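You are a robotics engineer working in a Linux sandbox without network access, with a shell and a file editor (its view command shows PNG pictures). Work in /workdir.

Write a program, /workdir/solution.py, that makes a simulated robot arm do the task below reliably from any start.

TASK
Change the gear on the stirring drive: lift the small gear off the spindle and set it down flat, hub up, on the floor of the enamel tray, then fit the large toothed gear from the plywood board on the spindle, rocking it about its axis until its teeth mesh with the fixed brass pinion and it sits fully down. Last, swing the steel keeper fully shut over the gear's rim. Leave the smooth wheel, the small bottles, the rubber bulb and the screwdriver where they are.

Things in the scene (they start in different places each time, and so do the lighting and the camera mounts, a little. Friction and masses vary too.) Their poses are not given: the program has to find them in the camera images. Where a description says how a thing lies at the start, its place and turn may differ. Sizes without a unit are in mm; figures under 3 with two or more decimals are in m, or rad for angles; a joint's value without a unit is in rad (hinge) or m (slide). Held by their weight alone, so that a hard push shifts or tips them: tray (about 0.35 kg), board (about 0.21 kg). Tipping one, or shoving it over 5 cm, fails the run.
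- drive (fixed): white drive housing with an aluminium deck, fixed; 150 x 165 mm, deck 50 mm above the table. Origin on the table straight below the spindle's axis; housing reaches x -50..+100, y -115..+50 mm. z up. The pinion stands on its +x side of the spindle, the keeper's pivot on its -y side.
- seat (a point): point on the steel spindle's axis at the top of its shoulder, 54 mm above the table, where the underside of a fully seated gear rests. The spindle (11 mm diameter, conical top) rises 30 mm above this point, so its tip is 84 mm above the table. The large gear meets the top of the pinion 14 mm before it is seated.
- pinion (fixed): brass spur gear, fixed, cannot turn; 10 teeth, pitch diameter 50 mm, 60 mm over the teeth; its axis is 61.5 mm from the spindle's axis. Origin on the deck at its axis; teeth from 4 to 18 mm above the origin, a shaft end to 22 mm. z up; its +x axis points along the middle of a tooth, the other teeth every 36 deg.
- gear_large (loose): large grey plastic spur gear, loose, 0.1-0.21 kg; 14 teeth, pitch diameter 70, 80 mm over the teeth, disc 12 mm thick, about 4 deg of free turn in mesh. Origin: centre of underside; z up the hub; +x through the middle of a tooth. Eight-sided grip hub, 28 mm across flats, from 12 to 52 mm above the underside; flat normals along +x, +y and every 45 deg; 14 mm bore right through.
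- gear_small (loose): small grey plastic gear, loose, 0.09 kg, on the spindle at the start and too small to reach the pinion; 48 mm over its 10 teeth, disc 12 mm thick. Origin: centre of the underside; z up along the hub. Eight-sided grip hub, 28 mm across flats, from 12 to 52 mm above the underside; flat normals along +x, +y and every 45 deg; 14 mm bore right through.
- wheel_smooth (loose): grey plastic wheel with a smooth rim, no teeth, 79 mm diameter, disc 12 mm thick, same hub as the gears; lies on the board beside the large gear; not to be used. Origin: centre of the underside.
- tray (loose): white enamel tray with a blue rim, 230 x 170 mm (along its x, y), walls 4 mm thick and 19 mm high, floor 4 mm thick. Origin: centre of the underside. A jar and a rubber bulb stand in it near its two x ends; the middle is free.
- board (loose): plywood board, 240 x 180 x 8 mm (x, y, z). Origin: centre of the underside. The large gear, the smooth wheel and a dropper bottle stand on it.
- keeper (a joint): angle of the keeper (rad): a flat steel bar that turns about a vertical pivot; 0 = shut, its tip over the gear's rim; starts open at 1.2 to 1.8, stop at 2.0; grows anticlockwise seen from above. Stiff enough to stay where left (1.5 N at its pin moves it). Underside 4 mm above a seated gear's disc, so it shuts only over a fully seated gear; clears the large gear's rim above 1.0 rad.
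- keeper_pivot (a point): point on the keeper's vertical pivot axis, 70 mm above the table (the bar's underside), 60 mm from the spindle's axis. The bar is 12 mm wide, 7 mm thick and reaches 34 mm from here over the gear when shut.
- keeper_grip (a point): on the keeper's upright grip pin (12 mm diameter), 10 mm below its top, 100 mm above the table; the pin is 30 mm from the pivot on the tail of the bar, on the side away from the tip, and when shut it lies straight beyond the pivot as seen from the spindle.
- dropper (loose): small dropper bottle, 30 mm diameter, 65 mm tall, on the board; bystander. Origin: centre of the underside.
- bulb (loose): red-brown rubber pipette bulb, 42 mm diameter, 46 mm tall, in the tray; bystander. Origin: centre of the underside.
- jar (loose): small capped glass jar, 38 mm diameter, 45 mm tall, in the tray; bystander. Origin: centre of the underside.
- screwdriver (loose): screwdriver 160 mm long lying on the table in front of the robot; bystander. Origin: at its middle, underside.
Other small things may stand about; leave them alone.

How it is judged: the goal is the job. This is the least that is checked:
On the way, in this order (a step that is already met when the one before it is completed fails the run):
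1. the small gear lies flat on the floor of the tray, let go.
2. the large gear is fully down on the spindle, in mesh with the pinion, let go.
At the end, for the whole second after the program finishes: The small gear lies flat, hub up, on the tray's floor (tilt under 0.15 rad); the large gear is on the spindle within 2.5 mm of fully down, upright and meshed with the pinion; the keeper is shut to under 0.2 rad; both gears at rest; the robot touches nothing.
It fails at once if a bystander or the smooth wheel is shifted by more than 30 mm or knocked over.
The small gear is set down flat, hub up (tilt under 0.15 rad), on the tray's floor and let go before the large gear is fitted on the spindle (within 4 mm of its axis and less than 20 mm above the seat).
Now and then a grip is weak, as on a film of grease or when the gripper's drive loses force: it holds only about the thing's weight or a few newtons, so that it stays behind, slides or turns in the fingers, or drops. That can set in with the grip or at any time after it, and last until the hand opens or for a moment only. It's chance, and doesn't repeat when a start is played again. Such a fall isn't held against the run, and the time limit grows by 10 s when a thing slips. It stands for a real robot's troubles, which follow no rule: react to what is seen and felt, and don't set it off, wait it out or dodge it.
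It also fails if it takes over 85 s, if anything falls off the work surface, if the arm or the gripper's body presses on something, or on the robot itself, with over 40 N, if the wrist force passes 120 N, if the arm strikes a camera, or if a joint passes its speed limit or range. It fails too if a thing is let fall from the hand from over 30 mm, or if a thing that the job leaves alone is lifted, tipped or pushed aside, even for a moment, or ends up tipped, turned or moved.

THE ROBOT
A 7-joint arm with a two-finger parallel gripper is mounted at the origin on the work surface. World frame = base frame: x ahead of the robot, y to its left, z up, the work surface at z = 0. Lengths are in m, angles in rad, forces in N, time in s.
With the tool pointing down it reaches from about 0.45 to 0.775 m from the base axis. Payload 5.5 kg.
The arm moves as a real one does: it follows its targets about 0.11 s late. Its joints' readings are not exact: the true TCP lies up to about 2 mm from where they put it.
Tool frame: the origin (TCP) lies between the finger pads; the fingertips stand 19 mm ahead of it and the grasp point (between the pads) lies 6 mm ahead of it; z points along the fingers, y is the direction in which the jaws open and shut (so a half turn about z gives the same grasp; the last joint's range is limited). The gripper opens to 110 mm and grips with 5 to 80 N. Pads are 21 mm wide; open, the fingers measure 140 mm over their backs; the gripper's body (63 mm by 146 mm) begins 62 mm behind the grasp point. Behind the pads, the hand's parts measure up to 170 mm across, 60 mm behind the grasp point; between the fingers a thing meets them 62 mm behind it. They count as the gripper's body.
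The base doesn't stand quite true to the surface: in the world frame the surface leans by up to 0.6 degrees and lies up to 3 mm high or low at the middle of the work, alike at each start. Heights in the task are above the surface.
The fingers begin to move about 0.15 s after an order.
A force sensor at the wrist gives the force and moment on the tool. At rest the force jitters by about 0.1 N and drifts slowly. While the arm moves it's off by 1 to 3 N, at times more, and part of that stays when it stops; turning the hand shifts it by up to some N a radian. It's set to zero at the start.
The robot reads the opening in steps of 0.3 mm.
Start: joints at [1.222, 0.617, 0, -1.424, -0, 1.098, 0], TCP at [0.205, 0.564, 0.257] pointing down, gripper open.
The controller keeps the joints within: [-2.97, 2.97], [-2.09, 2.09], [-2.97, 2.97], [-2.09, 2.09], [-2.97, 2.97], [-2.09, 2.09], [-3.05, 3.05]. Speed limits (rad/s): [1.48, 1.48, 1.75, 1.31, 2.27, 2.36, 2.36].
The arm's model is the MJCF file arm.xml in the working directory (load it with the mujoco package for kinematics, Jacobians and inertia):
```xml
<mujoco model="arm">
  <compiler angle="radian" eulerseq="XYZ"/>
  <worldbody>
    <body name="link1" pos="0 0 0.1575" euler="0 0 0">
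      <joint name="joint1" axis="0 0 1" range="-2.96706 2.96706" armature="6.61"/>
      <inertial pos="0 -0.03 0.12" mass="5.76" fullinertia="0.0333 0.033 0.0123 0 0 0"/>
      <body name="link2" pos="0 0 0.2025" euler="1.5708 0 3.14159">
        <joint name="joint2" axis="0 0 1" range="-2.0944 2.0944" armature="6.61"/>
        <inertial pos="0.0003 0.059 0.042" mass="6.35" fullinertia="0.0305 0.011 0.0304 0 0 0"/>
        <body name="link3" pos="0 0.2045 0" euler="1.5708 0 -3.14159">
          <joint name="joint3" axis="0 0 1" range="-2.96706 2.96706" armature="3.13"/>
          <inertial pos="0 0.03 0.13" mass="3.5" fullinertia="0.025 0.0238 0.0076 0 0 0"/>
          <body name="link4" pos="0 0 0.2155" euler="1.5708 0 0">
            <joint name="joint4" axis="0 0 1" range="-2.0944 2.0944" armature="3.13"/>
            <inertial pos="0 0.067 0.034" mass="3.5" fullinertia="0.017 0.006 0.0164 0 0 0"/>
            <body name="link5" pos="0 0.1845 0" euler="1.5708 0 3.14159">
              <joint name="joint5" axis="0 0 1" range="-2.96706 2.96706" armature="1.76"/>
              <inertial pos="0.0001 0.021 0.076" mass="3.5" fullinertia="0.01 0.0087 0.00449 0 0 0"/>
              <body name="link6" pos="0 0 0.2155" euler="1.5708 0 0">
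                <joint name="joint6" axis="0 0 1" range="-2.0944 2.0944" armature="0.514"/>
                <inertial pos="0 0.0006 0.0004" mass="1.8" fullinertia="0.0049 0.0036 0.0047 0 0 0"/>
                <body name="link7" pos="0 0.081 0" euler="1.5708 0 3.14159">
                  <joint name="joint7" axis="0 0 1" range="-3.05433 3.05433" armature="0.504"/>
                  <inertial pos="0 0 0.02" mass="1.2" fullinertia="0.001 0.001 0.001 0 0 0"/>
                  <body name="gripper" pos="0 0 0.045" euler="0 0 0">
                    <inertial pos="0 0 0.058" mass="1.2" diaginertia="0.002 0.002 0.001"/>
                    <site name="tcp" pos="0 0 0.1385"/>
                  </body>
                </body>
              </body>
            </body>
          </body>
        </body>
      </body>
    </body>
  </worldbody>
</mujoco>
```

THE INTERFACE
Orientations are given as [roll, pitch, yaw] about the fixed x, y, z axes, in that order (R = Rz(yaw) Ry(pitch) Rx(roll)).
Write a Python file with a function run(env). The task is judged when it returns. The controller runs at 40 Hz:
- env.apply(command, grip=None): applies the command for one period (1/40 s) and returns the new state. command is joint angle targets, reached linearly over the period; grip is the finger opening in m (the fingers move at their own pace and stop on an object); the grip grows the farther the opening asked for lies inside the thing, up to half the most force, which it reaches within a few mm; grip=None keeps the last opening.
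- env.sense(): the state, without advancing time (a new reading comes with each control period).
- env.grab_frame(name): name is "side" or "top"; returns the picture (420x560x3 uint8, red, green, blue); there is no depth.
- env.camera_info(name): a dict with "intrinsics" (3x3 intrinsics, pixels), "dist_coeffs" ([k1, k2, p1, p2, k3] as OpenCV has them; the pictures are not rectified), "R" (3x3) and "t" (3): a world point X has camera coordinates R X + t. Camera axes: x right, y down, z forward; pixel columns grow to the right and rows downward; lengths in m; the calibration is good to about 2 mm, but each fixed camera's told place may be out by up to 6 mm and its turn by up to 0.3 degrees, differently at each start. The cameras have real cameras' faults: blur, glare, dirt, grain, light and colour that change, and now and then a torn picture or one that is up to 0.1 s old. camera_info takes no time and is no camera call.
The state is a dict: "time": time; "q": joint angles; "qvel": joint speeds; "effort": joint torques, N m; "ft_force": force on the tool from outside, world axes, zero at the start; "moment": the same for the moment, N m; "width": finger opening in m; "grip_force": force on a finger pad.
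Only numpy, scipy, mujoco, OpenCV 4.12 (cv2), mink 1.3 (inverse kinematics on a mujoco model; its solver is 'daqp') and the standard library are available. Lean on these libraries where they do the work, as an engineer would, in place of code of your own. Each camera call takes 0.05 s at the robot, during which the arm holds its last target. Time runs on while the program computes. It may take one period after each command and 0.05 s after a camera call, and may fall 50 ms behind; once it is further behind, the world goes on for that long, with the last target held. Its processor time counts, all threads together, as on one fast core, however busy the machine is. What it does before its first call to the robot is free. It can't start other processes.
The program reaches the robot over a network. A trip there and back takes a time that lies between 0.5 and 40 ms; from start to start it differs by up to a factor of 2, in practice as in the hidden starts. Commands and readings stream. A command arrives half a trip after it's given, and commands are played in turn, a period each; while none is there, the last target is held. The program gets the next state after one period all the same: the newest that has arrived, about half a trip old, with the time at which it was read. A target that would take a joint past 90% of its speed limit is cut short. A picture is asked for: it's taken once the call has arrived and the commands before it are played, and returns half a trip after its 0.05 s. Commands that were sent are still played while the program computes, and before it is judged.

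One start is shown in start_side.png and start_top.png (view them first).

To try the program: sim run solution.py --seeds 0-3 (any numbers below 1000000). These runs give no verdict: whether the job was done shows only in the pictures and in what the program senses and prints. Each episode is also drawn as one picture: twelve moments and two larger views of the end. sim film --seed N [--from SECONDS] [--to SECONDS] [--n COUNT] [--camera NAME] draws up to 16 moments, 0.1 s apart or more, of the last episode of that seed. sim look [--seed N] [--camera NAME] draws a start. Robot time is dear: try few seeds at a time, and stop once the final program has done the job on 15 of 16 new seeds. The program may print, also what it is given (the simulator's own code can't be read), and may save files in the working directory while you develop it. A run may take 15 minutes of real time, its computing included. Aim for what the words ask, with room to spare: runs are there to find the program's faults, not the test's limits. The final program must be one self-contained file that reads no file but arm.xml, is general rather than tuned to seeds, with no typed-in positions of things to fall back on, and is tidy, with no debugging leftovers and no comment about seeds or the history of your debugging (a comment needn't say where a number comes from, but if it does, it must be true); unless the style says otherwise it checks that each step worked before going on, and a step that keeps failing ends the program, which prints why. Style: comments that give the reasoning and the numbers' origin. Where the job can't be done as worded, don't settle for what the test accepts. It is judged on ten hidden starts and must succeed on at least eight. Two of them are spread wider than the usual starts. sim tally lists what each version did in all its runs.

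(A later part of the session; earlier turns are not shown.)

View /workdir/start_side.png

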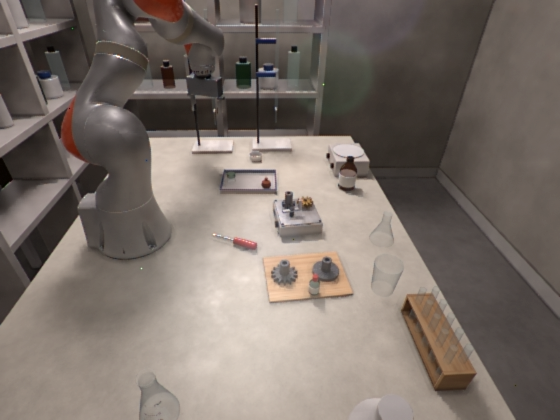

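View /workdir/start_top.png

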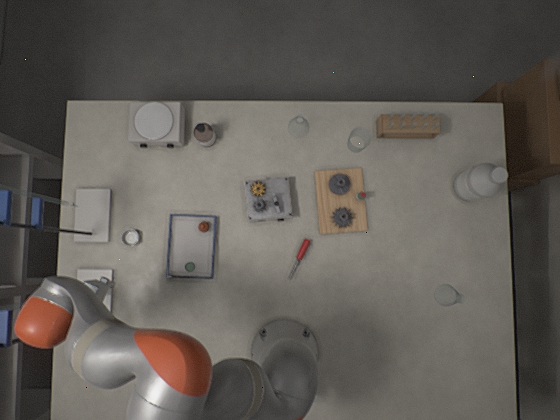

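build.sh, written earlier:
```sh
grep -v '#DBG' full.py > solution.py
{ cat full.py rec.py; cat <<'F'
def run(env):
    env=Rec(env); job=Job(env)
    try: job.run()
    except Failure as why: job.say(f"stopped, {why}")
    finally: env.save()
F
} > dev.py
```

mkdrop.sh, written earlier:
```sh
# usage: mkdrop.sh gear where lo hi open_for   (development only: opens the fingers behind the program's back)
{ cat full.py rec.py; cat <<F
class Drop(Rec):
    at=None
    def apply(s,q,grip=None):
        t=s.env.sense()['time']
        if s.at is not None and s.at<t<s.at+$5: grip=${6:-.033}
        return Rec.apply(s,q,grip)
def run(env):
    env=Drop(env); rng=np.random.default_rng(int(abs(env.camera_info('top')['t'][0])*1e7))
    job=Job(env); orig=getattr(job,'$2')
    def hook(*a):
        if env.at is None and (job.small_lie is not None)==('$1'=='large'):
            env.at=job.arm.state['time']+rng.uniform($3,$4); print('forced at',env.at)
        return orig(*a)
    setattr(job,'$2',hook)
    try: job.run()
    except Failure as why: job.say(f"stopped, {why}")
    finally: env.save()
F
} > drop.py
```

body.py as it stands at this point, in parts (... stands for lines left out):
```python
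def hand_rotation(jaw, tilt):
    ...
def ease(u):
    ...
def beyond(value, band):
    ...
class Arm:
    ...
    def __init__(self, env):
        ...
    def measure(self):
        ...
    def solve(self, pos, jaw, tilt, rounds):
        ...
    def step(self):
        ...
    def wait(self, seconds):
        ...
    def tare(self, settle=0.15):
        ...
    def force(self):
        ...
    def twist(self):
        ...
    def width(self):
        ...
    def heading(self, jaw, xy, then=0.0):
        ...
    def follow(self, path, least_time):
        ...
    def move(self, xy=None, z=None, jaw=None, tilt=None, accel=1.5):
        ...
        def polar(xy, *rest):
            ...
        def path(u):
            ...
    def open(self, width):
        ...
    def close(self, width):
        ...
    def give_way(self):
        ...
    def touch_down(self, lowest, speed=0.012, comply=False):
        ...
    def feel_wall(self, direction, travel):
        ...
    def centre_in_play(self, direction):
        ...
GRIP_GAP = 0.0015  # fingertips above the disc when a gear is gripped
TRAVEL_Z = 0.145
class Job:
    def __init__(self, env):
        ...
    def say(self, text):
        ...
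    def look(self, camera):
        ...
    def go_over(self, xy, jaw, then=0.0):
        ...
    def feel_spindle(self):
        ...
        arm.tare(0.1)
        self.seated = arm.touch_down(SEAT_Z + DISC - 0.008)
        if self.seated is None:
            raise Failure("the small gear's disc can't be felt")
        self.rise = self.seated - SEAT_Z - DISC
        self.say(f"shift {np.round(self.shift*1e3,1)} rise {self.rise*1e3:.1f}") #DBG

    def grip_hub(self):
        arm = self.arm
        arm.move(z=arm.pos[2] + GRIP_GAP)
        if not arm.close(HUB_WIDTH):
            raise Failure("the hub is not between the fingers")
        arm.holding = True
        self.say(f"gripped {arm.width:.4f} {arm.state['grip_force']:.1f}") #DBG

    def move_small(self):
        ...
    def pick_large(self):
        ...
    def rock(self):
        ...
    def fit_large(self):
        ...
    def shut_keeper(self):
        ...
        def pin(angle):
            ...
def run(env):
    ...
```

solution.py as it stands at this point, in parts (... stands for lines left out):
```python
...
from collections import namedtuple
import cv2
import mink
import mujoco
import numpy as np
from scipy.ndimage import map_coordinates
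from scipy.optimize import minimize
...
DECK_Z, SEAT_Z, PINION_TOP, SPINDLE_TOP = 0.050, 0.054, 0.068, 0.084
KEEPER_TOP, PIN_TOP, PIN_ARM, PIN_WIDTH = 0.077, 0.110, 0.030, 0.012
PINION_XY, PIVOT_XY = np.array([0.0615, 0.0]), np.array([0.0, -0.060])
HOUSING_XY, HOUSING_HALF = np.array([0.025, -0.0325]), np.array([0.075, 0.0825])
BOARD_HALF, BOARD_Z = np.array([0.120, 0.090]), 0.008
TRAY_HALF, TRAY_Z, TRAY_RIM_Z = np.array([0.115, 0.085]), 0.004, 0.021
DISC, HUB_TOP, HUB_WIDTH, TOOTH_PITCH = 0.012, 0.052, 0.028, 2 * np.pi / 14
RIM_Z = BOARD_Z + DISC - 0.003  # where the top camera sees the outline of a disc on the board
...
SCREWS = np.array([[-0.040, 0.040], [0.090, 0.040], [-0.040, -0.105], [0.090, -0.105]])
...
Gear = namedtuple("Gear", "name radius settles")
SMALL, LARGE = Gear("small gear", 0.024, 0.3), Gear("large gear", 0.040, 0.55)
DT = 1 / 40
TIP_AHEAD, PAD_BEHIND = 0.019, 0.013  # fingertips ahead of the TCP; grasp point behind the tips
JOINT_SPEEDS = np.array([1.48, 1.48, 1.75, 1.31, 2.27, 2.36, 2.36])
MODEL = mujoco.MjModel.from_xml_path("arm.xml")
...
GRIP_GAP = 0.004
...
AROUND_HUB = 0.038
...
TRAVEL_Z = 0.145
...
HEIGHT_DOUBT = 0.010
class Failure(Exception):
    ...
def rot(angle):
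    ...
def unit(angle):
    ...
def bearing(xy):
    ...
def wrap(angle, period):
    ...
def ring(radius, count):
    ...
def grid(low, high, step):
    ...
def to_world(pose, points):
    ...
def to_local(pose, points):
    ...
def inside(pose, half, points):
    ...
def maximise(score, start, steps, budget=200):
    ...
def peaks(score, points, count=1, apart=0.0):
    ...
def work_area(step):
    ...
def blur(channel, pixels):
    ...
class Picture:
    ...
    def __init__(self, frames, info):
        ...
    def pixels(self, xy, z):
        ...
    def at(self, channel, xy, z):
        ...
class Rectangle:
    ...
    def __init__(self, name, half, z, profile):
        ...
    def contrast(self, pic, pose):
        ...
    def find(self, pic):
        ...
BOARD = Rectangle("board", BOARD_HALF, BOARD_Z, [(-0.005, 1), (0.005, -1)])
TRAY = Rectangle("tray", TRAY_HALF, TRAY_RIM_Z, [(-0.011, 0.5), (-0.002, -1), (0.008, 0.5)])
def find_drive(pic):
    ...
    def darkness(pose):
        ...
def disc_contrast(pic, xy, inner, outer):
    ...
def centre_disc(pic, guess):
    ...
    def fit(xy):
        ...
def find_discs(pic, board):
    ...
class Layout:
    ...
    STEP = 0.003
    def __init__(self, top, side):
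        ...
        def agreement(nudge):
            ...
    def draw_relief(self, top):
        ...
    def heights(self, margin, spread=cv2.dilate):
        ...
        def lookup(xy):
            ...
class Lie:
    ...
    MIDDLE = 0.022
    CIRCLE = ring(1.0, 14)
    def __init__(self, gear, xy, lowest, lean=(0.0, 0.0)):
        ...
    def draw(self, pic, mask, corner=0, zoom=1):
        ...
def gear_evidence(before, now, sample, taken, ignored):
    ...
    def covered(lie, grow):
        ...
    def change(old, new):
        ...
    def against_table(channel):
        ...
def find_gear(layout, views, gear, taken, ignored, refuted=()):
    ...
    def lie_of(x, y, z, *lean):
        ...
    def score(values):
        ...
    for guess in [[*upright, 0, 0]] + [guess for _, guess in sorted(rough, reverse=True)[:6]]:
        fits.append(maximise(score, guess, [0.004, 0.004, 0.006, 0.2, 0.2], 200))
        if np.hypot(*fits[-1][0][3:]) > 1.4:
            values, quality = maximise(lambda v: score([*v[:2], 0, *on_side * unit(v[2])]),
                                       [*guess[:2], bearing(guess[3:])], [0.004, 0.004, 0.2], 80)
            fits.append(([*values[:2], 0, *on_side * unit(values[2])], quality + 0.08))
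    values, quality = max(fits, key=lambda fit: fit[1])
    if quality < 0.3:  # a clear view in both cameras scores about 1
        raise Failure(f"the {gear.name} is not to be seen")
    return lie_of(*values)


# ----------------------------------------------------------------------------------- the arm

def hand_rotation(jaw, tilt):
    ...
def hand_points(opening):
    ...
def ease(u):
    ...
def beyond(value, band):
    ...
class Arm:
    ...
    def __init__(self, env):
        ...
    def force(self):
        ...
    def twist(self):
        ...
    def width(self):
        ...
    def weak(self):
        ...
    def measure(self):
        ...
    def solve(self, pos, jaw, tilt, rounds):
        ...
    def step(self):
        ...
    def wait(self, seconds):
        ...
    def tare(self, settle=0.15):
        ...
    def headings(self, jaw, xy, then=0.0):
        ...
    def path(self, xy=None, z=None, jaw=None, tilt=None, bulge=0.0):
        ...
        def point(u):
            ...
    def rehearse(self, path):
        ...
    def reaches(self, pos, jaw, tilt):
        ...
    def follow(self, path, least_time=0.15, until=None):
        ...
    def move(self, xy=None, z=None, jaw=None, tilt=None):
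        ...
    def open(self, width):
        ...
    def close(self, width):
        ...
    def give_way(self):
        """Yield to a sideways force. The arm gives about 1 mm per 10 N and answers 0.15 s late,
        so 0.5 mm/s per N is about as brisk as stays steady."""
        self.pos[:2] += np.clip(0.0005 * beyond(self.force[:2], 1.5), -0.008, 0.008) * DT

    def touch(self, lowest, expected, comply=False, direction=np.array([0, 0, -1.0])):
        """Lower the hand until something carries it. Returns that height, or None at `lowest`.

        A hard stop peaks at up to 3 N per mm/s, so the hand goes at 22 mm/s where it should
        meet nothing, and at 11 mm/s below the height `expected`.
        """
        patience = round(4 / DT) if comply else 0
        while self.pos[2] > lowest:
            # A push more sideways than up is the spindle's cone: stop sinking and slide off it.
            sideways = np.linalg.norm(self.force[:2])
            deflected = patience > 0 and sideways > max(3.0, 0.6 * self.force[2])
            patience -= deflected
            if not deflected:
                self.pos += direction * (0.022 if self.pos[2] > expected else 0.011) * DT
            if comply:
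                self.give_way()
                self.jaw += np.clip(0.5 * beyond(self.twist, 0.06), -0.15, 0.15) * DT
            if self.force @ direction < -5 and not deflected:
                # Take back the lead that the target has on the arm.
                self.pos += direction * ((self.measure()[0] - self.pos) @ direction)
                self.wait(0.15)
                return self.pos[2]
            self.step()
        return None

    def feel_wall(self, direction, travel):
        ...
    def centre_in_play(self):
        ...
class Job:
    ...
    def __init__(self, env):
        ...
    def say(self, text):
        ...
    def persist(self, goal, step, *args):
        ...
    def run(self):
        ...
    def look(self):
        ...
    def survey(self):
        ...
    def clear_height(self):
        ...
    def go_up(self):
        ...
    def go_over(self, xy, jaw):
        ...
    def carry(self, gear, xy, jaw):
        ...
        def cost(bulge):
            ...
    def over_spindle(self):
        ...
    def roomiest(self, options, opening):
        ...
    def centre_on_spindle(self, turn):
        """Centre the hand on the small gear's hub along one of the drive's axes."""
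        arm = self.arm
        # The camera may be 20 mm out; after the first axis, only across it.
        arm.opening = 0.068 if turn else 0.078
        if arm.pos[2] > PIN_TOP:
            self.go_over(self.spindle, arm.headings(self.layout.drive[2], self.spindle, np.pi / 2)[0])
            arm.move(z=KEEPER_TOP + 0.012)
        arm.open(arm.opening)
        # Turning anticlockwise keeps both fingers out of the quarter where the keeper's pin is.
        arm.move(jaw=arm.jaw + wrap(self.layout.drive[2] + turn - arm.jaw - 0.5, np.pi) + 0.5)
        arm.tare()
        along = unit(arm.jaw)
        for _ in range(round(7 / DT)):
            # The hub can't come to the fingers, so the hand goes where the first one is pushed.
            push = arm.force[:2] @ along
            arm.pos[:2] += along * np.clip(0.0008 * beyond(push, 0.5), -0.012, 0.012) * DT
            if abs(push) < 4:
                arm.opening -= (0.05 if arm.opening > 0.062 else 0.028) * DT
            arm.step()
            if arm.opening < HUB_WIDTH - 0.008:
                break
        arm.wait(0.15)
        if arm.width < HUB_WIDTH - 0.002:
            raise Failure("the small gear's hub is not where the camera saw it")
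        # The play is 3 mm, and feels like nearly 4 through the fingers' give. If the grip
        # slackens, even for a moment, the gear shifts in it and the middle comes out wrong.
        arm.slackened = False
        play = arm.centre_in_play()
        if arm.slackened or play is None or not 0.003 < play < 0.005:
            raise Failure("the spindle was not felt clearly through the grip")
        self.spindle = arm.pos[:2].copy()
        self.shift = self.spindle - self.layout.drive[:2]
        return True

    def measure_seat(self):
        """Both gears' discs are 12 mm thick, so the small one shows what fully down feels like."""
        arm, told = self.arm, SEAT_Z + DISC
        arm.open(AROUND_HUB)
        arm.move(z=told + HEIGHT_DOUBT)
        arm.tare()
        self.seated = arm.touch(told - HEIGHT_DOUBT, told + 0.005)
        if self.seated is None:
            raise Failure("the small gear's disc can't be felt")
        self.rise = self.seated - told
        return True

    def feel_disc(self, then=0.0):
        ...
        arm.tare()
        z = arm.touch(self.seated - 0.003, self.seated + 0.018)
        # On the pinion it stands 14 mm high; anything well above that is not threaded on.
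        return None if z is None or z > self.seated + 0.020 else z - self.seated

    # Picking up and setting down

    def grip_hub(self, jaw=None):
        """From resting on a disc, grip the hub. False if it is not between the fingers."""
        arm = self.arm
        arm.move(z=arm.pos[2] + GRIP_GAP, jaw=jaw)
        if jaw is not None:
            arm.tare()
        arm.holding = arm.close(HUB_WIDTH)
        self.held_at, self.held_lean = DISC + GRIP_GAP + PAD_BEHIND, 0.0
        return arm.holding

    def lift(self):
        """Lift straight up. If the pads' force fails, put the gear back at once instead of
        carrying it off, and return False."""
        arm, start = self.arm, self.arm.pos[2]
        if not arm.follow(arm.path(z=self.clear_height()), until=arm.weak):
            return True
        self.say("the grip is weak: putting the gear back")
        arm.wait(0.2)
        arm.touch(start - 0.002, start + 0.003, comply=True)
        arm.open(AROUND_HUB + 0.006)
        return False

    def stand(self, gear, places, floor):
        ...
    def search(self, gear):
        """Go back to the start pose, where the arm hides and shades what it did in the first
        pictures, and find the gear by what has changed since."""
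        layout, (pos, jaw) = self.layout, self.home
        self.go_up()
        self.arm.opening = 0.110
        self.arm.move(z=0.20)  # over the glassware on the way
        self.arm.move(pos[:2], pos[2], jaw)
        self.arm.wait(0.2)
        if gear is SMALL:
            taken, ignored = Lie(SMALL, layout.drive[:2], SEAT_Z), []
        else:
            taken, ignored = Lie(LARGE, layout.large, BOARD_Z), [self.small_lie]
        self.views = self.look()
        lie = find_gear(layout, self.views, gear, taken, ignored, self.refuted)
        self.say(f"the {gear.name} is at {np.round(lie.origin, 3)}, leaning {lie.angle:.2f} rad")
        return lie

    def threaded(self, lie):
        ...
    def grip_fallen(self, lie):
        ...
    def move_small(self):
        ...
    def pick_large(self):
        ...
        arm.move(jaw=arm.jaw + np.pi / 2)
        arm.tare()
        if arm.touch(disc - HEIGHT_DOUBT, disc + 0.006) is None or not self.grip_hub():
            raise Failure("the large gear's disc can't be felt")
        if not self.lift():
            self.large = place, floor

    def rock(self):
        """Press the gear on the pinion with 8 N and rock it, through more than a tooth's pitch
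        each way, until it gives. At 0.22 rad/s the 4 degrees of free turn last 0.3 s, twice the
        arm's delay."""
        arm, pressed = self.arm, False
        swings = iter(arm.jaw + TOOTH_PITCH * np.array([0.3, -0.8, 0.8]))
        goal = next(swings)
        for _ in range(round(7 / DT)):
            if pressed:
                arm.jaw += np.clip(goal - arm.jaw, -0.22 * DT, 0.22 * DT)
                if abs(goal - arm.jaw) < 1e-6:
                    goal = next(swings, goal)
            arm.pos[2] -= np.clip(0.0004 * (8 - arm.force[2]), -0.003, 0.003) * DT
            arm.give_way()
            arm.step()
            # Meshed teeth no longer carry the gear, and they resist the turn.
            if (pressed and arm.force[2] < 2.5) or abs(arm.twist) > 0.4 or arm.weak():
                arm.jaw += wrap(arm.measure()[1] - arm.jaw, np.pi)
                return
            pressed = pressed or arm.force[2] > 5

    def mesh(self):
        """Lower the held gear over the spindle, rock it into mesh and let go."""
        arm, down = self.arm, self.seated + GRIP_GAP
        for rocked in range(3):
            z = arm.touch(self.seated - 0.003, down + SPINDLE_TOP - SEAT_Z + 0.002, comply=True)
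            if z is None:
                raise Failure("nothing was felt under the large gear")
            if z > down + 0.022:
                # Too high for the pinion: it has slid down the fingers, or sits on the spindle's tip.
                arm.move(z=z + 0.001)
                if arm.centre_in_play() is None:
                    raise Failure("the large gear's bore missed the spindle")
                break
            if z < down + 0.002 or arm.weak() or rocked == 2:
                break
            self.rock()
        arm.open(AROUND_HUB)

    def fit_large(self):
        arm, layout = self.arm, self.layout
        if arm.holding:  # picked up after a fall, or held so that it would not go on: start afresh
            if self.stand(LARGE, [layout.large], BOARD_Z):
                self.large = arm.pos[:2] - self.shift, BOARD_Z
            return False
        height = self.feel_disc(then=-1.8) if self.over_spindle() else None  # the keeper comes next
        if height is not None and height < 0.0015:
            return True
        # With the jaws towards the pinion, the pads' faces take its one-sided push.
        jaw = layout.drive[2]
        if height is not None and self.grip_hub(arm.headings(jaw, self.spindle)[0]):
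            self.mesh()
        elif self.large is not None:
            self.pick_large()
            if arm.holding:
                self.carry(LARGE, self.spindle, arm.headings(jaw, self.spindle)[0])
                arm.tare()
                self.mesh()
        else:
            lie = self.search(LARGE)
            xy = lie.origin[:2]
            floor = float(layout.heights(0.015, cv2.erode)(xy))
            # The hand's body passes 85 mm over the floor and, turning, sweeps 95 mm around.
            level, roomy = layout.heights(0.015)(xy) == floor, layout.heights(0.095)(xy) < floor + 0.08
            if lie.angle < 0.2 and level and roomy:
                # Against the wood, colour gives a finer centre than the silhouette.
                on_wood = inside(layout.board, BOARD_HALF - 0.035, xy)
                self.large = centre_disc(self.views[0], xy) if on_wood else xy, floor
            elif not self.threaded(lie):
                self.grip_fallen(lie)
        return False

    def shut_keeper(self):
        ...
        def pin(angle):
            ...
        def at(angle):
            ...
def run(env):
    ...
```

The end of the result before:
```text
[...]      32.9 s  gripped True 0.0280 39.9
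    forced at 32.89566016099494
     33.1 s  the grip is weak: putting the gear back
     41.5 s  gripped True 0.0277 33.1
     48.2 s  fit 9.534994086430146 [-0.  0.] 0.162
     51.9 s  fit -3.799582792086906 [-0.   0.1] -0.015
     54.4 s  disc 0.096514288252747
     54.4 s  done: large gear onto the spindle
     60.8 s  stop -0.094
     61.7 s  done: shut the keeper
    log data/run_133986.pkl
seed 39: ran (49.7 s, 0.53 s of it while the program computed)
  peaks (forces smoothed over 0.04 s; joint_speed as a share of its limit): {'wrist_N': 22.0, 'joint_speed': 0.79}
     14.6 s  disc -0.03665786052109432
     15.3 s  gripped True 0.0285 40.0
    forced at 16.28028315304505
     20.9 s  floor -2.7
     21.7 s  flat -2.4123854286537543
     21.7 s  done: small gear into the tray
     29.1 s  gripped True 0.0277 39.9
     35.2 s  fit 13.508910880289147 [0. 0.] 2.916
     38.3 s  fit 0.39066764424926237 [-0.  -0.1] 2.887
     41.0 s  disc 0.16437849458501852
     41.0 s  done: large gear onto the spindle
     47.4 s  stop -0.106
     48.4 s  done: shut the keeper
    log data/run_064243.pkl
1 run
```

```bash
cd /workdir; cat > ed6.py <<'E'
s=open('full.py').read()
def rep(a,b):
    global s
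    assert s.count(a)==1,(s.count(a),a); s=s.replace(a,b)
rep("    def grip_hub(self, jaw=None):","    def grip_hub(self):")
rep("        arm.move(z=arm.pos[2] + GRIP_GAP, jaw=jaw)\n        if jaw is not None:\n            arm.tare()\n","        arm.move(z=arm.pos[2] + GRIP_GAP)\n")
rep('''        # With the jaws towards the pinion, the pads' faces take its one-sided push.
        jaw = layout.drive[2]
        if height is not None and self.grip_hub(arm.headings(jaw, self.spindle)[0]):
            self.mesh()
''','''        if height is not None and self.regrip_on_spindle():
            self.mesh()
''')
rep("self.carry(LARGE, self.spindle, arm.headings(jaw, self.spindle)[0])\n                arm.tare()\n","self.carry(LARGE, self.spindle, self.meshing_jaw())\n")
rep("        for rocked in range(3):","        arm.tare()\n        for rocked in range(3):")
rep('''    def rock(self):''','''    def meshing_jaw(self):
        """With the jaws towards the pinion, the pads' faces take its one-sided push."""
        return self.arm.headings(self.layout.drive[2], self.spindle)[0]

    def regrip_on_spindle(self):
        """Left on the pinion, the gear sits cocked. Grip it from the height at which it would
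        lie level there, and raise it clear so that the pads can straighten it."""
        arm = self.arm
        arm.move(z=max(arm.pos[2], self.seated + PINION_TOP - SEAT_Z), jaw=self.meshing_jaw())
        if not self.grip_hub():
            return False
        arm.follow(arm.path(z=arm.pos[2] + 0.007), 0.5)
        return True

    def rock(self):''')
rep("        arm.wait(0.2)\n        arm.touch(start","        arm.tare()\n        arm.touch(start")
rep("scores about 1","scores over 1")
rep("peaks at up to 3 N per mm/s","peaks at about 3 N per mm/s")
open('full.py','w').write(s)
E
python ed6.py; sh build.sh; sed -n '/--- the arm/,$p' solution.py; awk 'length>104' solution.py
F='drawn\|done: [sf]e\|nudge\|shift\|^    fits\|play\|printed\|hand:'
sh mkdrop.sh large mesh 0.1 1.2 0.5; sim run drop.py --seeds 35,40 | grep -v "$F" | awk '!($1+0>0 && $1+0<26)'
sh mkdrop.sh small grip_hub 0.9 1.0 0.9 .031; sim run drop.py --seeds 41 | grep -v "$F"
```

```text
# ----------------------------------------------------------------------------------- the arm

def hand_rotation(jaw, tilt):
    """Fingers down, jaws opening along the heading `jaw`, then tipped about that line so that
    the wrist leans by `tilt` towards the heading jaw - 90 degrees."""
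    y, down = np.r_[unit(jaw), 0], np.array([0, 0, -1.0])
    z = np.cos(tilt) * down + np.sin(tilt) * np.cross(y, down)
    return np.c_[np.cross(y, z), y, z]


def hand_points(opening):
    """Points on fingers, body and wrist, in the tool's axes, from between the fingertips."""
    fingers = [(x, side * (opening / 2 + y), -z) for x in (-0.0105, 0, 0.0105) for side in (-1, 1)
               for y in (0, 0.015) for z in (0, 0.02, 0.04, 0.06)]
    body = [(x, y, -z) for x in (-0.032, 0, 0.032) for y in np.linspace(-0.085, 0.085, 13)
            for z in (0.073, 0.10, 0.13)]
    wrist = [(x, y, -z) for x, y in ring(0.07, 16) for z in (0.19, 0.24, 0.29)]
    return np.array(fingers + body + wrist)


def ease(u):
    """Half-cosine progress; its peak speed is pi / 2 and its peak acceleration pi^2 / 2."""
    return (1 - np.cos(np.pi * u)) / 2


def beyond(value, band):
    """The part of `value` that exceeds a dead band."""
    return value - np.clip(value, -band, band)


class Arm:
    """Cartesian control. `pos` is the target for the point between the fingertips."""

    def __init__(self, env):
        self.env, self.state, self.data = env, env.sense(), mujoco.MjData(MODEL)
        self.ik = mink.Configuration(MODEL, self.state["q"])
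        self.limits = [mink.ConfigurationLimit(MODEL, min_distance_from_limits=0.015)]
        reach = mink.FrameTask("tcp", "site", 1.0, 0.3, lm_damping=1e-3)
        # The spare joint (the third) is held near zero, which keeps the elbow up.
        elbow = mink.PostureTask(MODEL, [0, 0, 0.02, 0, 0, 0, 0])
        elbow.set_target(np.zeros(7))
        self.tasks = reach, elbow
        self.pos, self.jaw = self.measure()
        self.tilt, self.opening = 0.0, 0.110
        self.holding = self.slackened = False
        self.tare(0)

    @property
    def force(self):
        return self.state["ft_force"] - self.offset[:3]

    @property
    def twist(self):
        return self.state["moment"][2] - self.offset[5]

    @property
    def width(self):
        return self.state["width"]

    def weak(self):
        """A sound grip presses with 40 N."""
        return self.state["grip_force"] < 15

    def measure(self):
        """Fingertip point and jaw heading from the joint readings."""
        self.data.qpos[:] = self.state["q"]
        mujoco.mj_kinematics(MODEL, self.data)
        tcp = self.data.site("tcp")
        R = tcp.xmat.reshape(3, 3)
        return tcp.xpos + TIP_AHEAD * R[:, 2], bearing(R[:, 1])

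    def solve(self, pos, jaw, tilt, rounds):
        R = hand_rotation(jaw, tilt)
        self.tasks[0].set_target(mink.SE3.from_rotation_and_translation(
            mink.SO3.from_matrix(R), pos - TIP_AHEAD * R[:, 2]))
        for _ in range(rounds):
            speeds = mink.solve_ik(self.ik, self.tasks, DT, "daqp", 1e-8, limits=self.limits)
            self.ik.integrate_inplace(speeds, DT)
        return self.ik.q

    def step(self):
        self.state = self.env.apply(self.solve(self.pos, self.jaw, self.tilt, 2), self.opening)
        self.slackened |= self.weak()
        if self.holding and self.width < HUB_WIDTH - 0.006:
            self.holding = False
            raise Failure("the gear slipped out of the fingers")

    def wait(self, seconds):
        for _ in range(round(seconds / DT)):
            self.step()

    def tare(self, settle=0.15):
        """Zero the force sensor, whose offset changes with every large move."""
        self.wait(settle)
        readings = []
        for _ in range(4):
            self.step()
            readings.append(np.r_[self.state["ft_force"], self.state["moment"]])
        self.offset = np.mean(readings, axis=0)

    def headings(self, jaw, xy, then=0.0):
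        """`jaw` give or take half turns, least wrist motion first, leaving the last joint room
        for a further turn by `then`."""
        square = bearing(xy) + np.pi / 2  # the heading with the last joint at zero
        now = self.jaw - bearing(self.pos) - np.pi / 2
        turns = wrap(jaw - square, np.pi) + np.pi * np.array([-1, 0, 1])
        turns = turns[(abs(turns) < 2.7) & (abs(turns + then) < 2.7)]
        return square + turns[np.argsort(abs(turns - now))]

    def path(self, xy=None, z=None, jaw=None, tilt=None, bulge=0.0):
        """u -> (pos, jaw, tilt) for u from 0 to 1: an arc round the base, which never cuts inside
        the arm's least reach, pushed outwards by `bulge` half way."""
        xy = self.pos[:2] if xy is None else xy
        a = np.array([np.hypot(*self.pos[:2]), bearing(self.pos), self.pos[2], self.jaw, self.tilt])
        given = np.hypot(*xy), bearing(xy), z, jaw, tilt
        b = np.array([old if new is None else new for old, new in zip(a, given)])

        def point(u):
            radius, angle, height, heading, tipped = a + u * (b - a)
            radius += 4 * bulge * u * (1 - u)
            return np.array([*radius * unit(angle), height]), heading, tipped

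        return point

    def rehearse(self, path):
        """Joint angles at eight steps along a path, or None if the arm can't keep to it."""
        knots, misses = [self.ik.q], []
        for u in np.linspace(0.125, 1, 8):
            knots.append(self.solve(*path(u), 4))
            misses.append(abs(self.tasks[0].compute_error(self.ik)) / ([0.004] * 3 + [0.05] * 3))
        self.ik.update(knots[0])
        return np.array(knots) if np.max(misses) < 1 else None

    def reaches(self, pos, jaw, tilt):
        knots = self.rehearse(self.path(pos[:2], pos[2], jaw, tilt))
        # A straight wrist (sixth joint near zero) would spin the joints on either side of it.
        return knots is not None and (knots[-1, 5] > 0.3 or not tilt)

    def follow(self, path, least_time=0.15, until=None):
        """Run a path at up to 80% of the joints' speed limits and 1.5 m/s^2, or 1 m/s^2 with a
        gear in the hand. Returns True if `until()` cut it short."""
        knots = self.rehearse(path)
        if knots is None:
            raise Failure(f"the place {np.round(path(1)[0], 3)} is out of reach")
        joint_time = np.pi / 2 * np.max(8 * abs(np.diff(knots, axis=0)) / JOINT_SPEEDS) / 0.8
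        accel = 1.0 if self.holding else 1.5
        hand_time = np.pi * np.sqrt(np.linalg.norm(path(1)[0] - self.pos) / (2 * accel))
        count = int(np.ceil(max(least_time, joint_time, hand_time) / DT))
        most = 25 + np.linalg.norm(self.force)
        for i in range(1, count + 1):
            self.pos, self.jaw, self.tilt = path(ease(i / count))
            self.step()
            if np.linalg.norm(self.force) > most:
                # The arm runs about six periods behind its target: go back to before the bump.
                self.pos, self.jaw, self.tilt = path(ease(max(i - 8, 0) / count))
                self.wait(0.3)
                raise Failure("the hand ran into something")
            if until and until():
                return True
        return False

    def move(self, xy=None, z=None, jaw=None, tilt=None):
        self.follow(self.path(xy, z, jaw, tilt))

    def open(self, width):
        self.holding, self.opening = False, width
        for _ in range(30):
            self.step()
            if abs(self.width - width) < 0.0015:
                break

    def close(self, width):
        """Grip something `width` thick, slowly enough to push it into place. Is it there?"""
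        while self.opening > width - 0.010:
            self.opening -= 0.05 * DT
            self.step()
        self.wait(0.2)  # the fingers' own delay
        return width - 0.002 < self.width < width + 0.004

    def give_way(self):
        """Yield to a sideways force. The arm gives about 1 mm per 10 N and answers 0.15 s late,
        so 0.5 mm/s per N is about as brisk as stays steady."""
        self.pos[:2] += np.clip(0.0005 * beyond(self.force[:2], 1.5), -0.008, 0.008) * DT

    def touch(self, lowest, expected, comply=False, direction=np.array([0, 0, -1.0])):
        """Lower the hand until something carries it. Returns that height, or None at `lowest`.

        A hard stop peaks at about 3 N per mm/s, so the hand goes at 22 mm/s where it should
        meet nothing, and at 11 mm/s below the height `expected`.
        """
        patience = round(4 / DT) if comply else 0
        while self.pos[2] > lowest:
            # A push more sideways than up is the spindle's cone: stop sinking and slide off it.
            sideways = np.linalg.norm(self.force[:2])
            deflected = patience > 0 and sideways > max(3.0, 0.6 * self.force[2])
            patience -= deflected
            if not deflected:
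                self.pos += direction * (0.022 if self.pos[2] > expected else 0.011) * DT
            if comply:
                self.give_way()
                self.jaw += np.clip(0.5 * beyond(self.twist, 0.06), -0.15, 0.15) * DT
            if self.force @ direction < -5 and not deflected:
                # Take back the lead that the target has on the arm.
                self.pos += direction * ((self.measure()[0] - self.pos) @ direction)
                self.wait(0.15)
                return self.pos[2]
            self.step()
        return None

    def feel_wall(self, direction, travel):
        """Creep sideways until stopped. Returns how far along `direction` that was, or None."""
        for _ in range(int(travel / (0.008 * DT))):
            self.pos[:2] += direction * 0.008 * DT
            self.step()
            if self.force[:2] @ direction < -5:
                self.pos[:2] = self.measure()[0][:2]
                return self.pos[:2] @ direction
        return None

    def centre_in_play(self):
        """Go to the middle of a held gear's play on the spindle, along the jaws' line.
        Returns the play, or None if there is no spindle in the bore."""
        start, along = self.pos[:2].copy(), unit(self.jaw)
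        ahead = self.feel_wall(along, 0.008)
        behind = None if ahead is None else self.feel_wall(-along, 0.010)
        if behind is None:
            self.move(start)
            return None
        self.move(start + along * ((ahead - behind) / 2 - start @ along))
        return ahead + behind


# ----------------------------------------------------------------------------------- the job

class Job:
    """Each step does what the state of things calls for next and returns True once it has
    checked that its goal is met, so that the same code serves first tries and retries."""

    def __init__(self, env):
        self.env, self.arm = env, Arm(env)
        self.home = self.arm.pos.copy(), self.arm.jaw
        self.layout = self.views = self.small_lie = None
        self.large = None  # (place, floor height) of the large gear while it is known to stand
        self.keeper = 1.5  # the middle of the angles that the keeper may have
        self.refuted = []  # lies that a failed grip has shown to be wrong
        self.spindle = self.seated = None  # fingertip place over the spindle, and on a seated disc
        self.shift, self.rise = np.zeros(2), 0.0  # from the camera's world to the arm's
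        self.held_at = self.held_lean = 0.0  # grasp point up the gear's axis; gear's lean less hand's

    def say(self, text):
        print(f"{self.arm.state['time']:5.1f} s  {text}")

    def persist(self, goal, step, *args):
        failures = 0
        for _ in range(12):
            try:
                if step(*args):
                    return self.say(f"done: {goal}")
            except Failure as why:
                self.say(f"{goal}: {why}")
                failures += 1
                if failures == 4:
                    break
        raise Failure(f"gave up on: {goal}")

    def run(self):
        self.persist("see the layout", self.survey)
        self.persist("feel the spindle's x", self.centre_on_spindle, 0.0)
        self.persist("feel the spindle's y", self.centre_on_spindle, np.pi / 2)
        self.persist("feel the seat's height", self.measure_seat)
        self.persist("small gear into the tray", self.move_small)
        self.persist("large gear onto the spindle", self.fit_large)
        self.persist("shut the keeper", self.shut_keeper)

    # Getting about

    def look(self):
        return [Picture([self.env.grab_frame(name) for _ in range(count)], self.env.camera_info(name))
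                for name, count in (("top", 6), ("side", 4))]

    def survey(self):
        self.layout = Layout(*self.look())
        self.large, self.spindle = (self.layout.large, BOARD_Z), self.layout.drive[:2]
        return True

    def clear_height(self):
        """A gear held askew hangs up to 60 mm below the fingertips."""
        return TRAVEL_Z + (0.04 if self.arm.holding and self.held_lean else 0.0)

    def go_up(self):
        if self.arm.pos[2] < self.clear_height() - 0.002 or self.arm.tilt:
            self.arm.move(z=self.clear_height(), tilt=0.0)

    def go_over(self, xy, jaw):
        self.go_up()
        self.arm.move(xy, self.clear_height(), jaw)

    def carry(self, gear, xy, jaw):
        """Like go_over, but bowed away from the bystanders, on which the gear might drop."""
        self.go_up()

        def cost(bulge):
            path = self.arm.path(xy, bulge=bulge)
            track = np.array([path(u)[0][:2] for u in np.linspace(0, 1, 30)]) - self.shift
            overlap = sum(np.maximum(gear.radius + r + 0.02 - np.linalg.norm(track - at, axis=1), 0)
                          for at, r, _ in self.layout.bystanders)
            reach = np.linalg.norm(track, axis=1)
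            strays = bulge != 0 and (reach.min() < 0.44 or reach.max() > 0.73)
            return overlap.mean() + 0.02 * abs(bulge) + strays

        bulge = min((0, -0.03, 0.03, -0.06, 0.06), key=cost)
        self.arm.follow(self.arm.path(xy, self.clear_height(), jaw, bulge=bulge))

    def over_spindle(self):
        return np.linalg.norm(self.arm.pos[:2] - self.spindle) < 0.007

    def roomiest(self, options, opening):
        """Of (grasp point, jaw, tilt, dislike) options, the reachable one that leaves the hand
        most room. Returns (fingertip point, jaw, tilt)."""
        arm, points = self.arm, hand_points(opening)
        near, wide = self.layout.heights(0.003), self.layout.heights(0.012)
        ranked = []
        for grasp, jaw, tilt, dislike in options:
            R = hand_rotation(jaw, tilt)
            tips = grasp + PAD_BEHIND * R[:, 2]
            hand = points @ R.T + tips
            # Fingertips that would dip into the floor just stop on it; that is no collision.
            z = np.maximum(hand[:, 2], grasp[2] - 0.008)
            overlap = np.max(near(hand[:, :2]) - z, initial=0)
            cost = overlap + 0.2 * np.max(wide(hand[:, :2]) - z, initial=0) + dislike
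            ranked.append((cost, overlap, tips + [*self.shift, self.rise], jaw, tilt))
< truncated lines 332-412 >
...[2]
        if not arm.follow(arm.path(z=self.clear_height()), until=arm.weak):
            return True
        self.say("the grip is weak: putting the gear back")
        arm.tare()
        arm.touch(start - 0.002, start + 0.003, comply=True)
        arm.open(AROUND_HUB + 0.006)
        return False

    def stand(self, gear, places, floor):
        """Set the held gear down on its underside at one of `places`.
        Returns True if it was then felt to lie flat on the floor."""
        arm = self.arm
        # Beyond 45 degrees the hand comes too near the table: gravity does the rest.
        left = np.clip(beyond(self.held_lean, 0.78), -gear.settles, gear.settles)
        z = floor + self.held_at * np.cos(left) + gear.radius * np.sin(abs(left))
        options = [(np.r_[xy, z], jaw, left - self.held_lean, 0.001 * (rank + abs(jaw - arm.jaw)))
                   for rank, xy in enumerate(places)
                   for jaw in bearing(xy) + np.pi / 2 + np.radians(range(-135, 136, 15))]
        tips, jaw, tilt = self.roomiest(options, 0.044)
        self.carry(gear, tips[:2], jaw)
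        # The gear may have slid up to 36 mm down the fingers without falling.
        arm.move(z=tips[2] + 0.042, tilt=tilt)
        arm.tare()
        if arm.touch(tips[2] - HEIGHT_DOUBT - 0.01, tips[2] + 0.008) is None:
            raise Failure(f"nothing was felt under the {gear.name}")
        if self.held_lean:
            arm.open(0.050)
            back = arm.pos - 0.05 * hand_rotation(jaw, tilt)[:, 2]
            arm.move(back[:2], back[2])
            return False
        arm.open(AROUND_HUB)
        disc = floor + DISC + self.rise
        z = arm.touch(disc - HEIGHT_DOUBT, disc + HEIGHT_DOUBT)
        return z is not None and z < disc + HEIGHT_DOUBT

    # After a fall

    def search(self, gear):
        """Go back to the start pose, where the arm hides and shades what it did in the first
        pictures, and find the gear by what has changed since."""
        layout, (pos, jaw) = self.layout, self.home
        self.go_up()
        self.arm.opening = 0.110
        self.arm.move(z=0.20)  # over the glassware on the way
        self.arm.move(pos[:2], pos[2], jaw)
        self.arm.wait(0.2)
        if gear is SMALL:
            taken, ignored = Lie(SMALL, layout.drive[:2], SEAT_Z), []
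        else:
            taken, ignored = Lie(LARGE, layout.large, BOARD_Z), [self.small_lie]
        self.views = self.look()
        lie = find_gear(layout, self.views, gear, taken, ignored, self.refuted)
        self.say(f"the {gear.name} is at {np.round(lie.origin, 3)}, leaning {lie.angle:.2f} rad")
        return lie

    def threaded(self, lie):
        """If it seems to sit on the spindle, go there, so that the next round feels for it."""
        if lie.angle > 0.35 or np.linalg.norm(lie.origin[:2] - self.layout.drive[:2]) > 0.008:
            return False
        self.go_over(self.spindle, self.arm.headings(self.layout.drive[2] + np.pi / 2, self.spindle)[0])
        return True

    def grip_fallen(self, lie):
        """Grip the hub with the jaws square to the gear's axis. If it lies on its side, the hand
        leans towards the hub, to share the righting between this lean and the opposite one."""
        arm, held_at, opening = self.arm, 0.036, 0.052
        grasp = lie.origin + held_at * lie.axis
        angle = lie.angle if lie.angle > 0.15 else 0.0
        options = []
        for towards in [lie.towards] if angle else np.radians(range(0, 180, 15)):
            for jaw in arm.headings(towards + np.pi / 2, grasp):
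                sign = np.sign(np.cos(jaw - towards - np.pi / 2))
                for tilt in {min(angle, 0.8), 0.0, 0.3, 0.55, 0.8}:
                    if abs(angle - tilt) < 1.55:
                        options.append((grasp, jaw, sign * tilt, 0.02 * (angle - tilt) ** 2))
        tips, jaw, tilt = self.roomiest(options, opening)
        ahead = hand_rotation(jaw, tilt)[:, 2]
        start = tips - 0.06 * ahead
        arm.opening = opening
        self.go_over(start[:2], jaw)
        arm.move(z=start[2], tilt=tilt)
        arm.tare()
        if arm.touch(tips[2], tips[2] + 0.008, direction=ahead) is not None:
            arm.move(z=arm.pos[2] + 0.002)
        if not arm.close(HUB_WIDTH):
            arm.open(max(opening, arm.width + 0.01))
            arm.move(start[:2], start[2])
            self.refuted.append(lie)
            raise Failure("the fallen gear's hub is not between the fingers")
        arm.holding, self.held_at = True, held_at
        self.held_lean = angle * np.sign(np.cos(jaw - lie.towards - np.pi / 2)) - tilt
        arm.move(z=arm.pos[2] + 0.025)
        self.go_up()

    # The three parts of the task

    def move_small(self):
        tray = self.layout.tray
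        if self.arm.holding:
            # The middle is free; further across the tray there may be more room for a leaning hand.
            flat = self.stand(SMALL, to_world(tray, [(0, 0), (0, -0.03), (0, 0.03)]), TRAY_Z)
            self.small_lie = Lie(SMALL, self.arm.pos[:2] - self.shift, TRAY_Z)
            return flat
        if self.over_spindle() and self.feel_disc() is not None and self.grip_hub():
            self.lift()
            return False
        self.small_lie = lie = self.search(SMALL)
        if lie.angle < 0.12 and inside(tray, TRAY_HALF - 0.003 - SMALL.radius, lie.origin[:2]):
            return True
        if not self.threaded(lie):
            self.grip_fallen(lie)
        return False

    def pick_large(self):
        """Two grips at right angles slide the gear into the middle of the hand, so that its
        bore is where the small gear's was."""
        arm, (place, floor), self.large = self.arm, self.large, None
        xy, disc = place + self.shift, floor + DISC + self.rise
        self.go_up()
        arm.opening = 0.054
        self.go_over(xy, arm.headings(bearing(xy), xy, np.pi / 2)[0])
        arm.move(z=disc + HEIGHT_DOUBT + 0.002)
        if not arm.close(HUB_WIDTH):
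            arm.open(0.054)
            raise Failure("the large gear's hub is not where the camera saw it")
        arm.open(0.050)
        arm.move(jaw=arm.jaw + np.pi / 2)
        arm.tare()
        if arm.touch(disc - HEIGHT_DOUBT, disc + 0.006) is None or not self.grip_hub():
            raise Failure("the large gear's disc can't be felt")
        if not self.lift():
            self.large = place, floor

    def meshing_jaw(self):
        """With the jaws towards the pinion, the pads' faces take its one-sided push."""
        return self.arm.headings(self.layout.drive[2], self.spindle)[0]

    def regrip_on_spindle(self):
        """Left on the pinion, the gear sits cocked. Grip it from the height at which it would
        lie level there, and raise it clear so that the pads can straighten it."""
        arm = self.arm
        arm.move(z=max(arm.pos[2], self.seated + PINION_TOP - SEAT_Z), jaw=self.meshing_jaw())
        if not self.grip_hub():
            return False
        arm.follow(arm.path(z=arm.pos[2] + 0.007), 0.5)
        return True

    def rock(self):
        """Press the gear on the pinion with 8 N and rock it, through more than a tooth's pitch
        each way, until it gives. At 0.22 rad/s the 4 degrees of free turn last 0.3 s, twice the
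        arm's delay."""
        arm, pressed = self.arm, False
        swings = iter(arm.jaw + TOOTH_PITCH * np.array([0.3, -0.8, 0.8]))
        goal = next(swings)
        for _ in range(round(7 / DT)):
            if pressed:
                arm.jaw += np.clip(goal - arm.jaw, -0.22 * DT, 0.22 * DT)
                if abs(goal - arm.jaw) < 1e-6:
                    goal = next(swings, goal)
            arm.pos[2] -= np.clip(0.0004 * (8 - arm.force[2]), -0.003, 0.003) * DT
            arm.give_way()
            arm.step()
            # Meshed teeth no longer carry the gear, and they resist the turn.
            if (pressed and arm.force[2] < 2.5) or abs(arm.twist) > 0.4 or arm.weak():
                arm.jaw += wrap(arm.measure()[1] - arm.jaw, np.pi)
                return
            pressed = pressed or arm.force[2] > 5

    def mesh(self):
        """Lower the held gear over the spindle, rock it into mesh and let go."""
        arm, down = self.arm, self.seated + GRIP_GAP
        arm.tare()
        for rocked in range(3):
            z = arm.touch(self.seated - 0.003, down + SPINDLE_TOP - SEAT_Z + 0.002, comply=True)
            if z is None:
                raise Failure("nothing was felt under the large gear")
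            if z > down + 0.022:
                # Too high for the pinion: it has slid down the fingers, or sits on the spindle's tip.
                arm.move(z=z + 0.001)
                if arm.centre_in_play() is None:
                    raise Failure("the large gear's bore missed the spindle")
                break
            if z < down + 0.002 or arm.weak() or rocked == 2:
                break
            self.rock()
        arm.open(AROUND_HUB)

    def fit_large(self):
        arm, layout = self.arm, self.layout
        if arm.holding:  # picked up after a fall, or held so that it would not go on: start afresh
            if self.stand(LARGE, [layout.large], BOARD_Z):
                self.large = arm.pos[:2] - self.shift, BOARD_Z
            return False
        height = self.feel_disc(then=-1.8) if self.over_spindle() else None  # the keeper comes next
        if height is not None and height < 0.0015:
            return True
        if height is not None and self.regrip_on_spindle():
            self.mesh()
        elif self.large is not None:
            self.pick_large()
            if arm.holding:
                self.carry(LARGE, self.spindle, self.meshing_jaw())
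                self.mesh()
        else:
            lie = self.search(LARGE)
            xy = lie.origin[:2]
            floor = float(layout.heights(0.015, cv2.erode)(xy))
            # The hand's body passes 85 mm over the floor and, turning, sweeps 95 mm around.
            level, roomy = layout.heights(0.015)(xy) == floor, layout.heights(0.095)(xy) < floor + 0.08
            if lie.angle < 0.2 and level and roomy:
                # Against the wood, colour gives a finer centre than the silhouette.
                on_wood = inside(layout.board, BOARD_HALF - 0.035, xy)
                self.large = centre_disc(self.views[0], xy) if on_wood else xy, floor
            elif not self.threaded(lie):
                self.grip_fallen(lie)
        return False

    def shut_keeper(self):
        """The steel bar hardly shows on the aluminium deck, so its angle is not looked for:
        jaws closing across the pin's whole range bring it to the middle of that range."""
        arm, yaw, middle = self.arm, self.layout.drive[2], self.keeper
        pivot, z = self.spindle + rot(yaw) @ PIVOT_XY, KEEPER_TOP + 0.015 + self.rise

        def pin(angle):
            return pivot + PIN_ARM * unit(yaw + angle - np.pi / 2)

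        arm.open(max(arm.width, 0.030))
        arm.move(z=PIN_TOP + 0.008 + self.rise)
        arm.opening = 0.046  # takes in 0.55 rad either way
        arm.move(pin(middle), jaw=arm.headings(yaw + middle, pivot, -middle - 0.2)[0])
        arm.tare(0.1)
        if arm.touch(z, z) is not None or not arm.close(PIN_WIDTH):
            self.keeper = max(middle - 0.5, 0.3)  # a falling gear may have knocked it round
            raise Failure("the pin is not between the fingers")
        self.keeper = 0.3  # where to feel for it again if the swing falls short
        # Caged rather than gripped, the pin keeps to its own circle without straining the pivot.
        arm.open(PIN_WIDTH + 0.002)
        shut_jaw = arm.jaw - middle

        def at(angle):
            return np.r_[pin(angle), z], shut_jaw + angle, 0.0

        arm.follow(lambda u: at(middle + u * (0.15 - middle)), 1.5)
        arm.tare()
        for angle in np.arange(0.15, -0.25, -0.25 * DT):
            arm.pos, arm.jaw, _ = at(angle)
            arm.step()
            if arm.force[:2] @ unit(yaw + angle) > 4:
                break
        else:
            raise Failure("the keeper's stop was not felt")
        # The pin trails the target by about 0.08 rad: the cage's slack and the arm's delay.
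        if angle > 0.03:
            raise Failure("the keeper is stuck short of shut")
        arm.open(0.030)
        self.go_up()
        arm.wait(0.2)
        return True


def run(env):
    job = Job(env)
    try:
        job.run()
    except Failure as why:
        job.say(f"stopped, {why}")
seed 35: ran (54.85 s, 0.56 s of it while the program computed)
  peaks (forces smoothed over 0.04 s; joint_speed as a share of its limit): {'wrist_N': 25.59, 'joint_speed': 0.79}
     29.1 s  gripped True 0.0290 40.0
    forced at 31.749555844338257
     32.5 s  large gear onto the spindle: the gear slipped out of the fingers
     37.2 s  disc 8.36781530265604
     39.3 s  gripped True 0.0282 40.0
     40.9 s  fit 13.882455594958348 [-0.  0.] 0.541
     41.9 s  fit 14.014732962014692 [ 0.  -0.9] 0.630
     42.4 s  fit 13.97737776405153 [ 0.  -1.2] 0.653
     46.2 s  disc 0.053199873620346505
     46.2 s  done: large gear onto the spindle
     52.6 s  stop -0.100
     53.5 s  done: shut the keeper
    log data/run_156133.pkl
seed 40: ran (59.75 s, 0.56 s of it while the program computed)
  peaks (forces smoothed over 0.04 s; joint_speed as a share of its limit): {'wrist_N': 40.89, 'joint_speed': 0.79}
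     34.4 s  gripped True 0.0288 40.0
    forced at 37.02341119107881
     37.8 s  large gear onto the spindle: the gear slipped out of the fingers
     42.7 s  disc 8.33494019947062
     44.8 s  gripped True 0.0277 40.0
     46.4 s  fit 13.897245631531122 [-0.  0.] -0.536
     46.9 s  fit 13.947459217880805 [-0.1 -0.2] -0.492
     47.4 s  fit 13.977280452084281 [-0.4 -0.8] -0.492
     51.2 s  disc 0.0016671511065963207
     51.2 s  done: large gear onto the spindle
     57.5 s  stop -0.056
     58.4 s  done: shut the keeper
    log data/run_187902.pkl
seed 41: ran (57.81 s, 0.62 s of it while the program computed)
  peaks (forces smoothed over 0.04 s; joint_speed as a share of its limit): {'wrist_N': 25.16, 'joint_speed': 0.79}
     12.5 s  feel the spindle's y: the spindle was not felt clearly through the grip
     18.8 s  disc -0.06568592802094764
    forced at 19.70715191793838
     19.5 s  gripped True 0.0277 40.0
     19.9 s  the grip is weak: putting the gear back
     20.9 s  small gear into the tray: the gear slipped out of the fingers
     24.5 s  disc -0.07686924528449435
     25.3 s  gripped True 0.0277 40.0
     30.8 s  floor -2.5
     31.7 s  flat -2.4637089543077875
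     31.7 s  done: small gear into the tray
     39.0 s  gripped True 0.0280 40.0
     46.6 s  fit 0.29155775411347784 [-0.  0.] 0.391
     49.3 s  disc 0.06552337092044502
     49.3 s  done: large gear onto the spindle
     55.5 s  stop -0.050
     56.5 s  done: shut the keeper
    log data/run_006315.pkl
1 run
```

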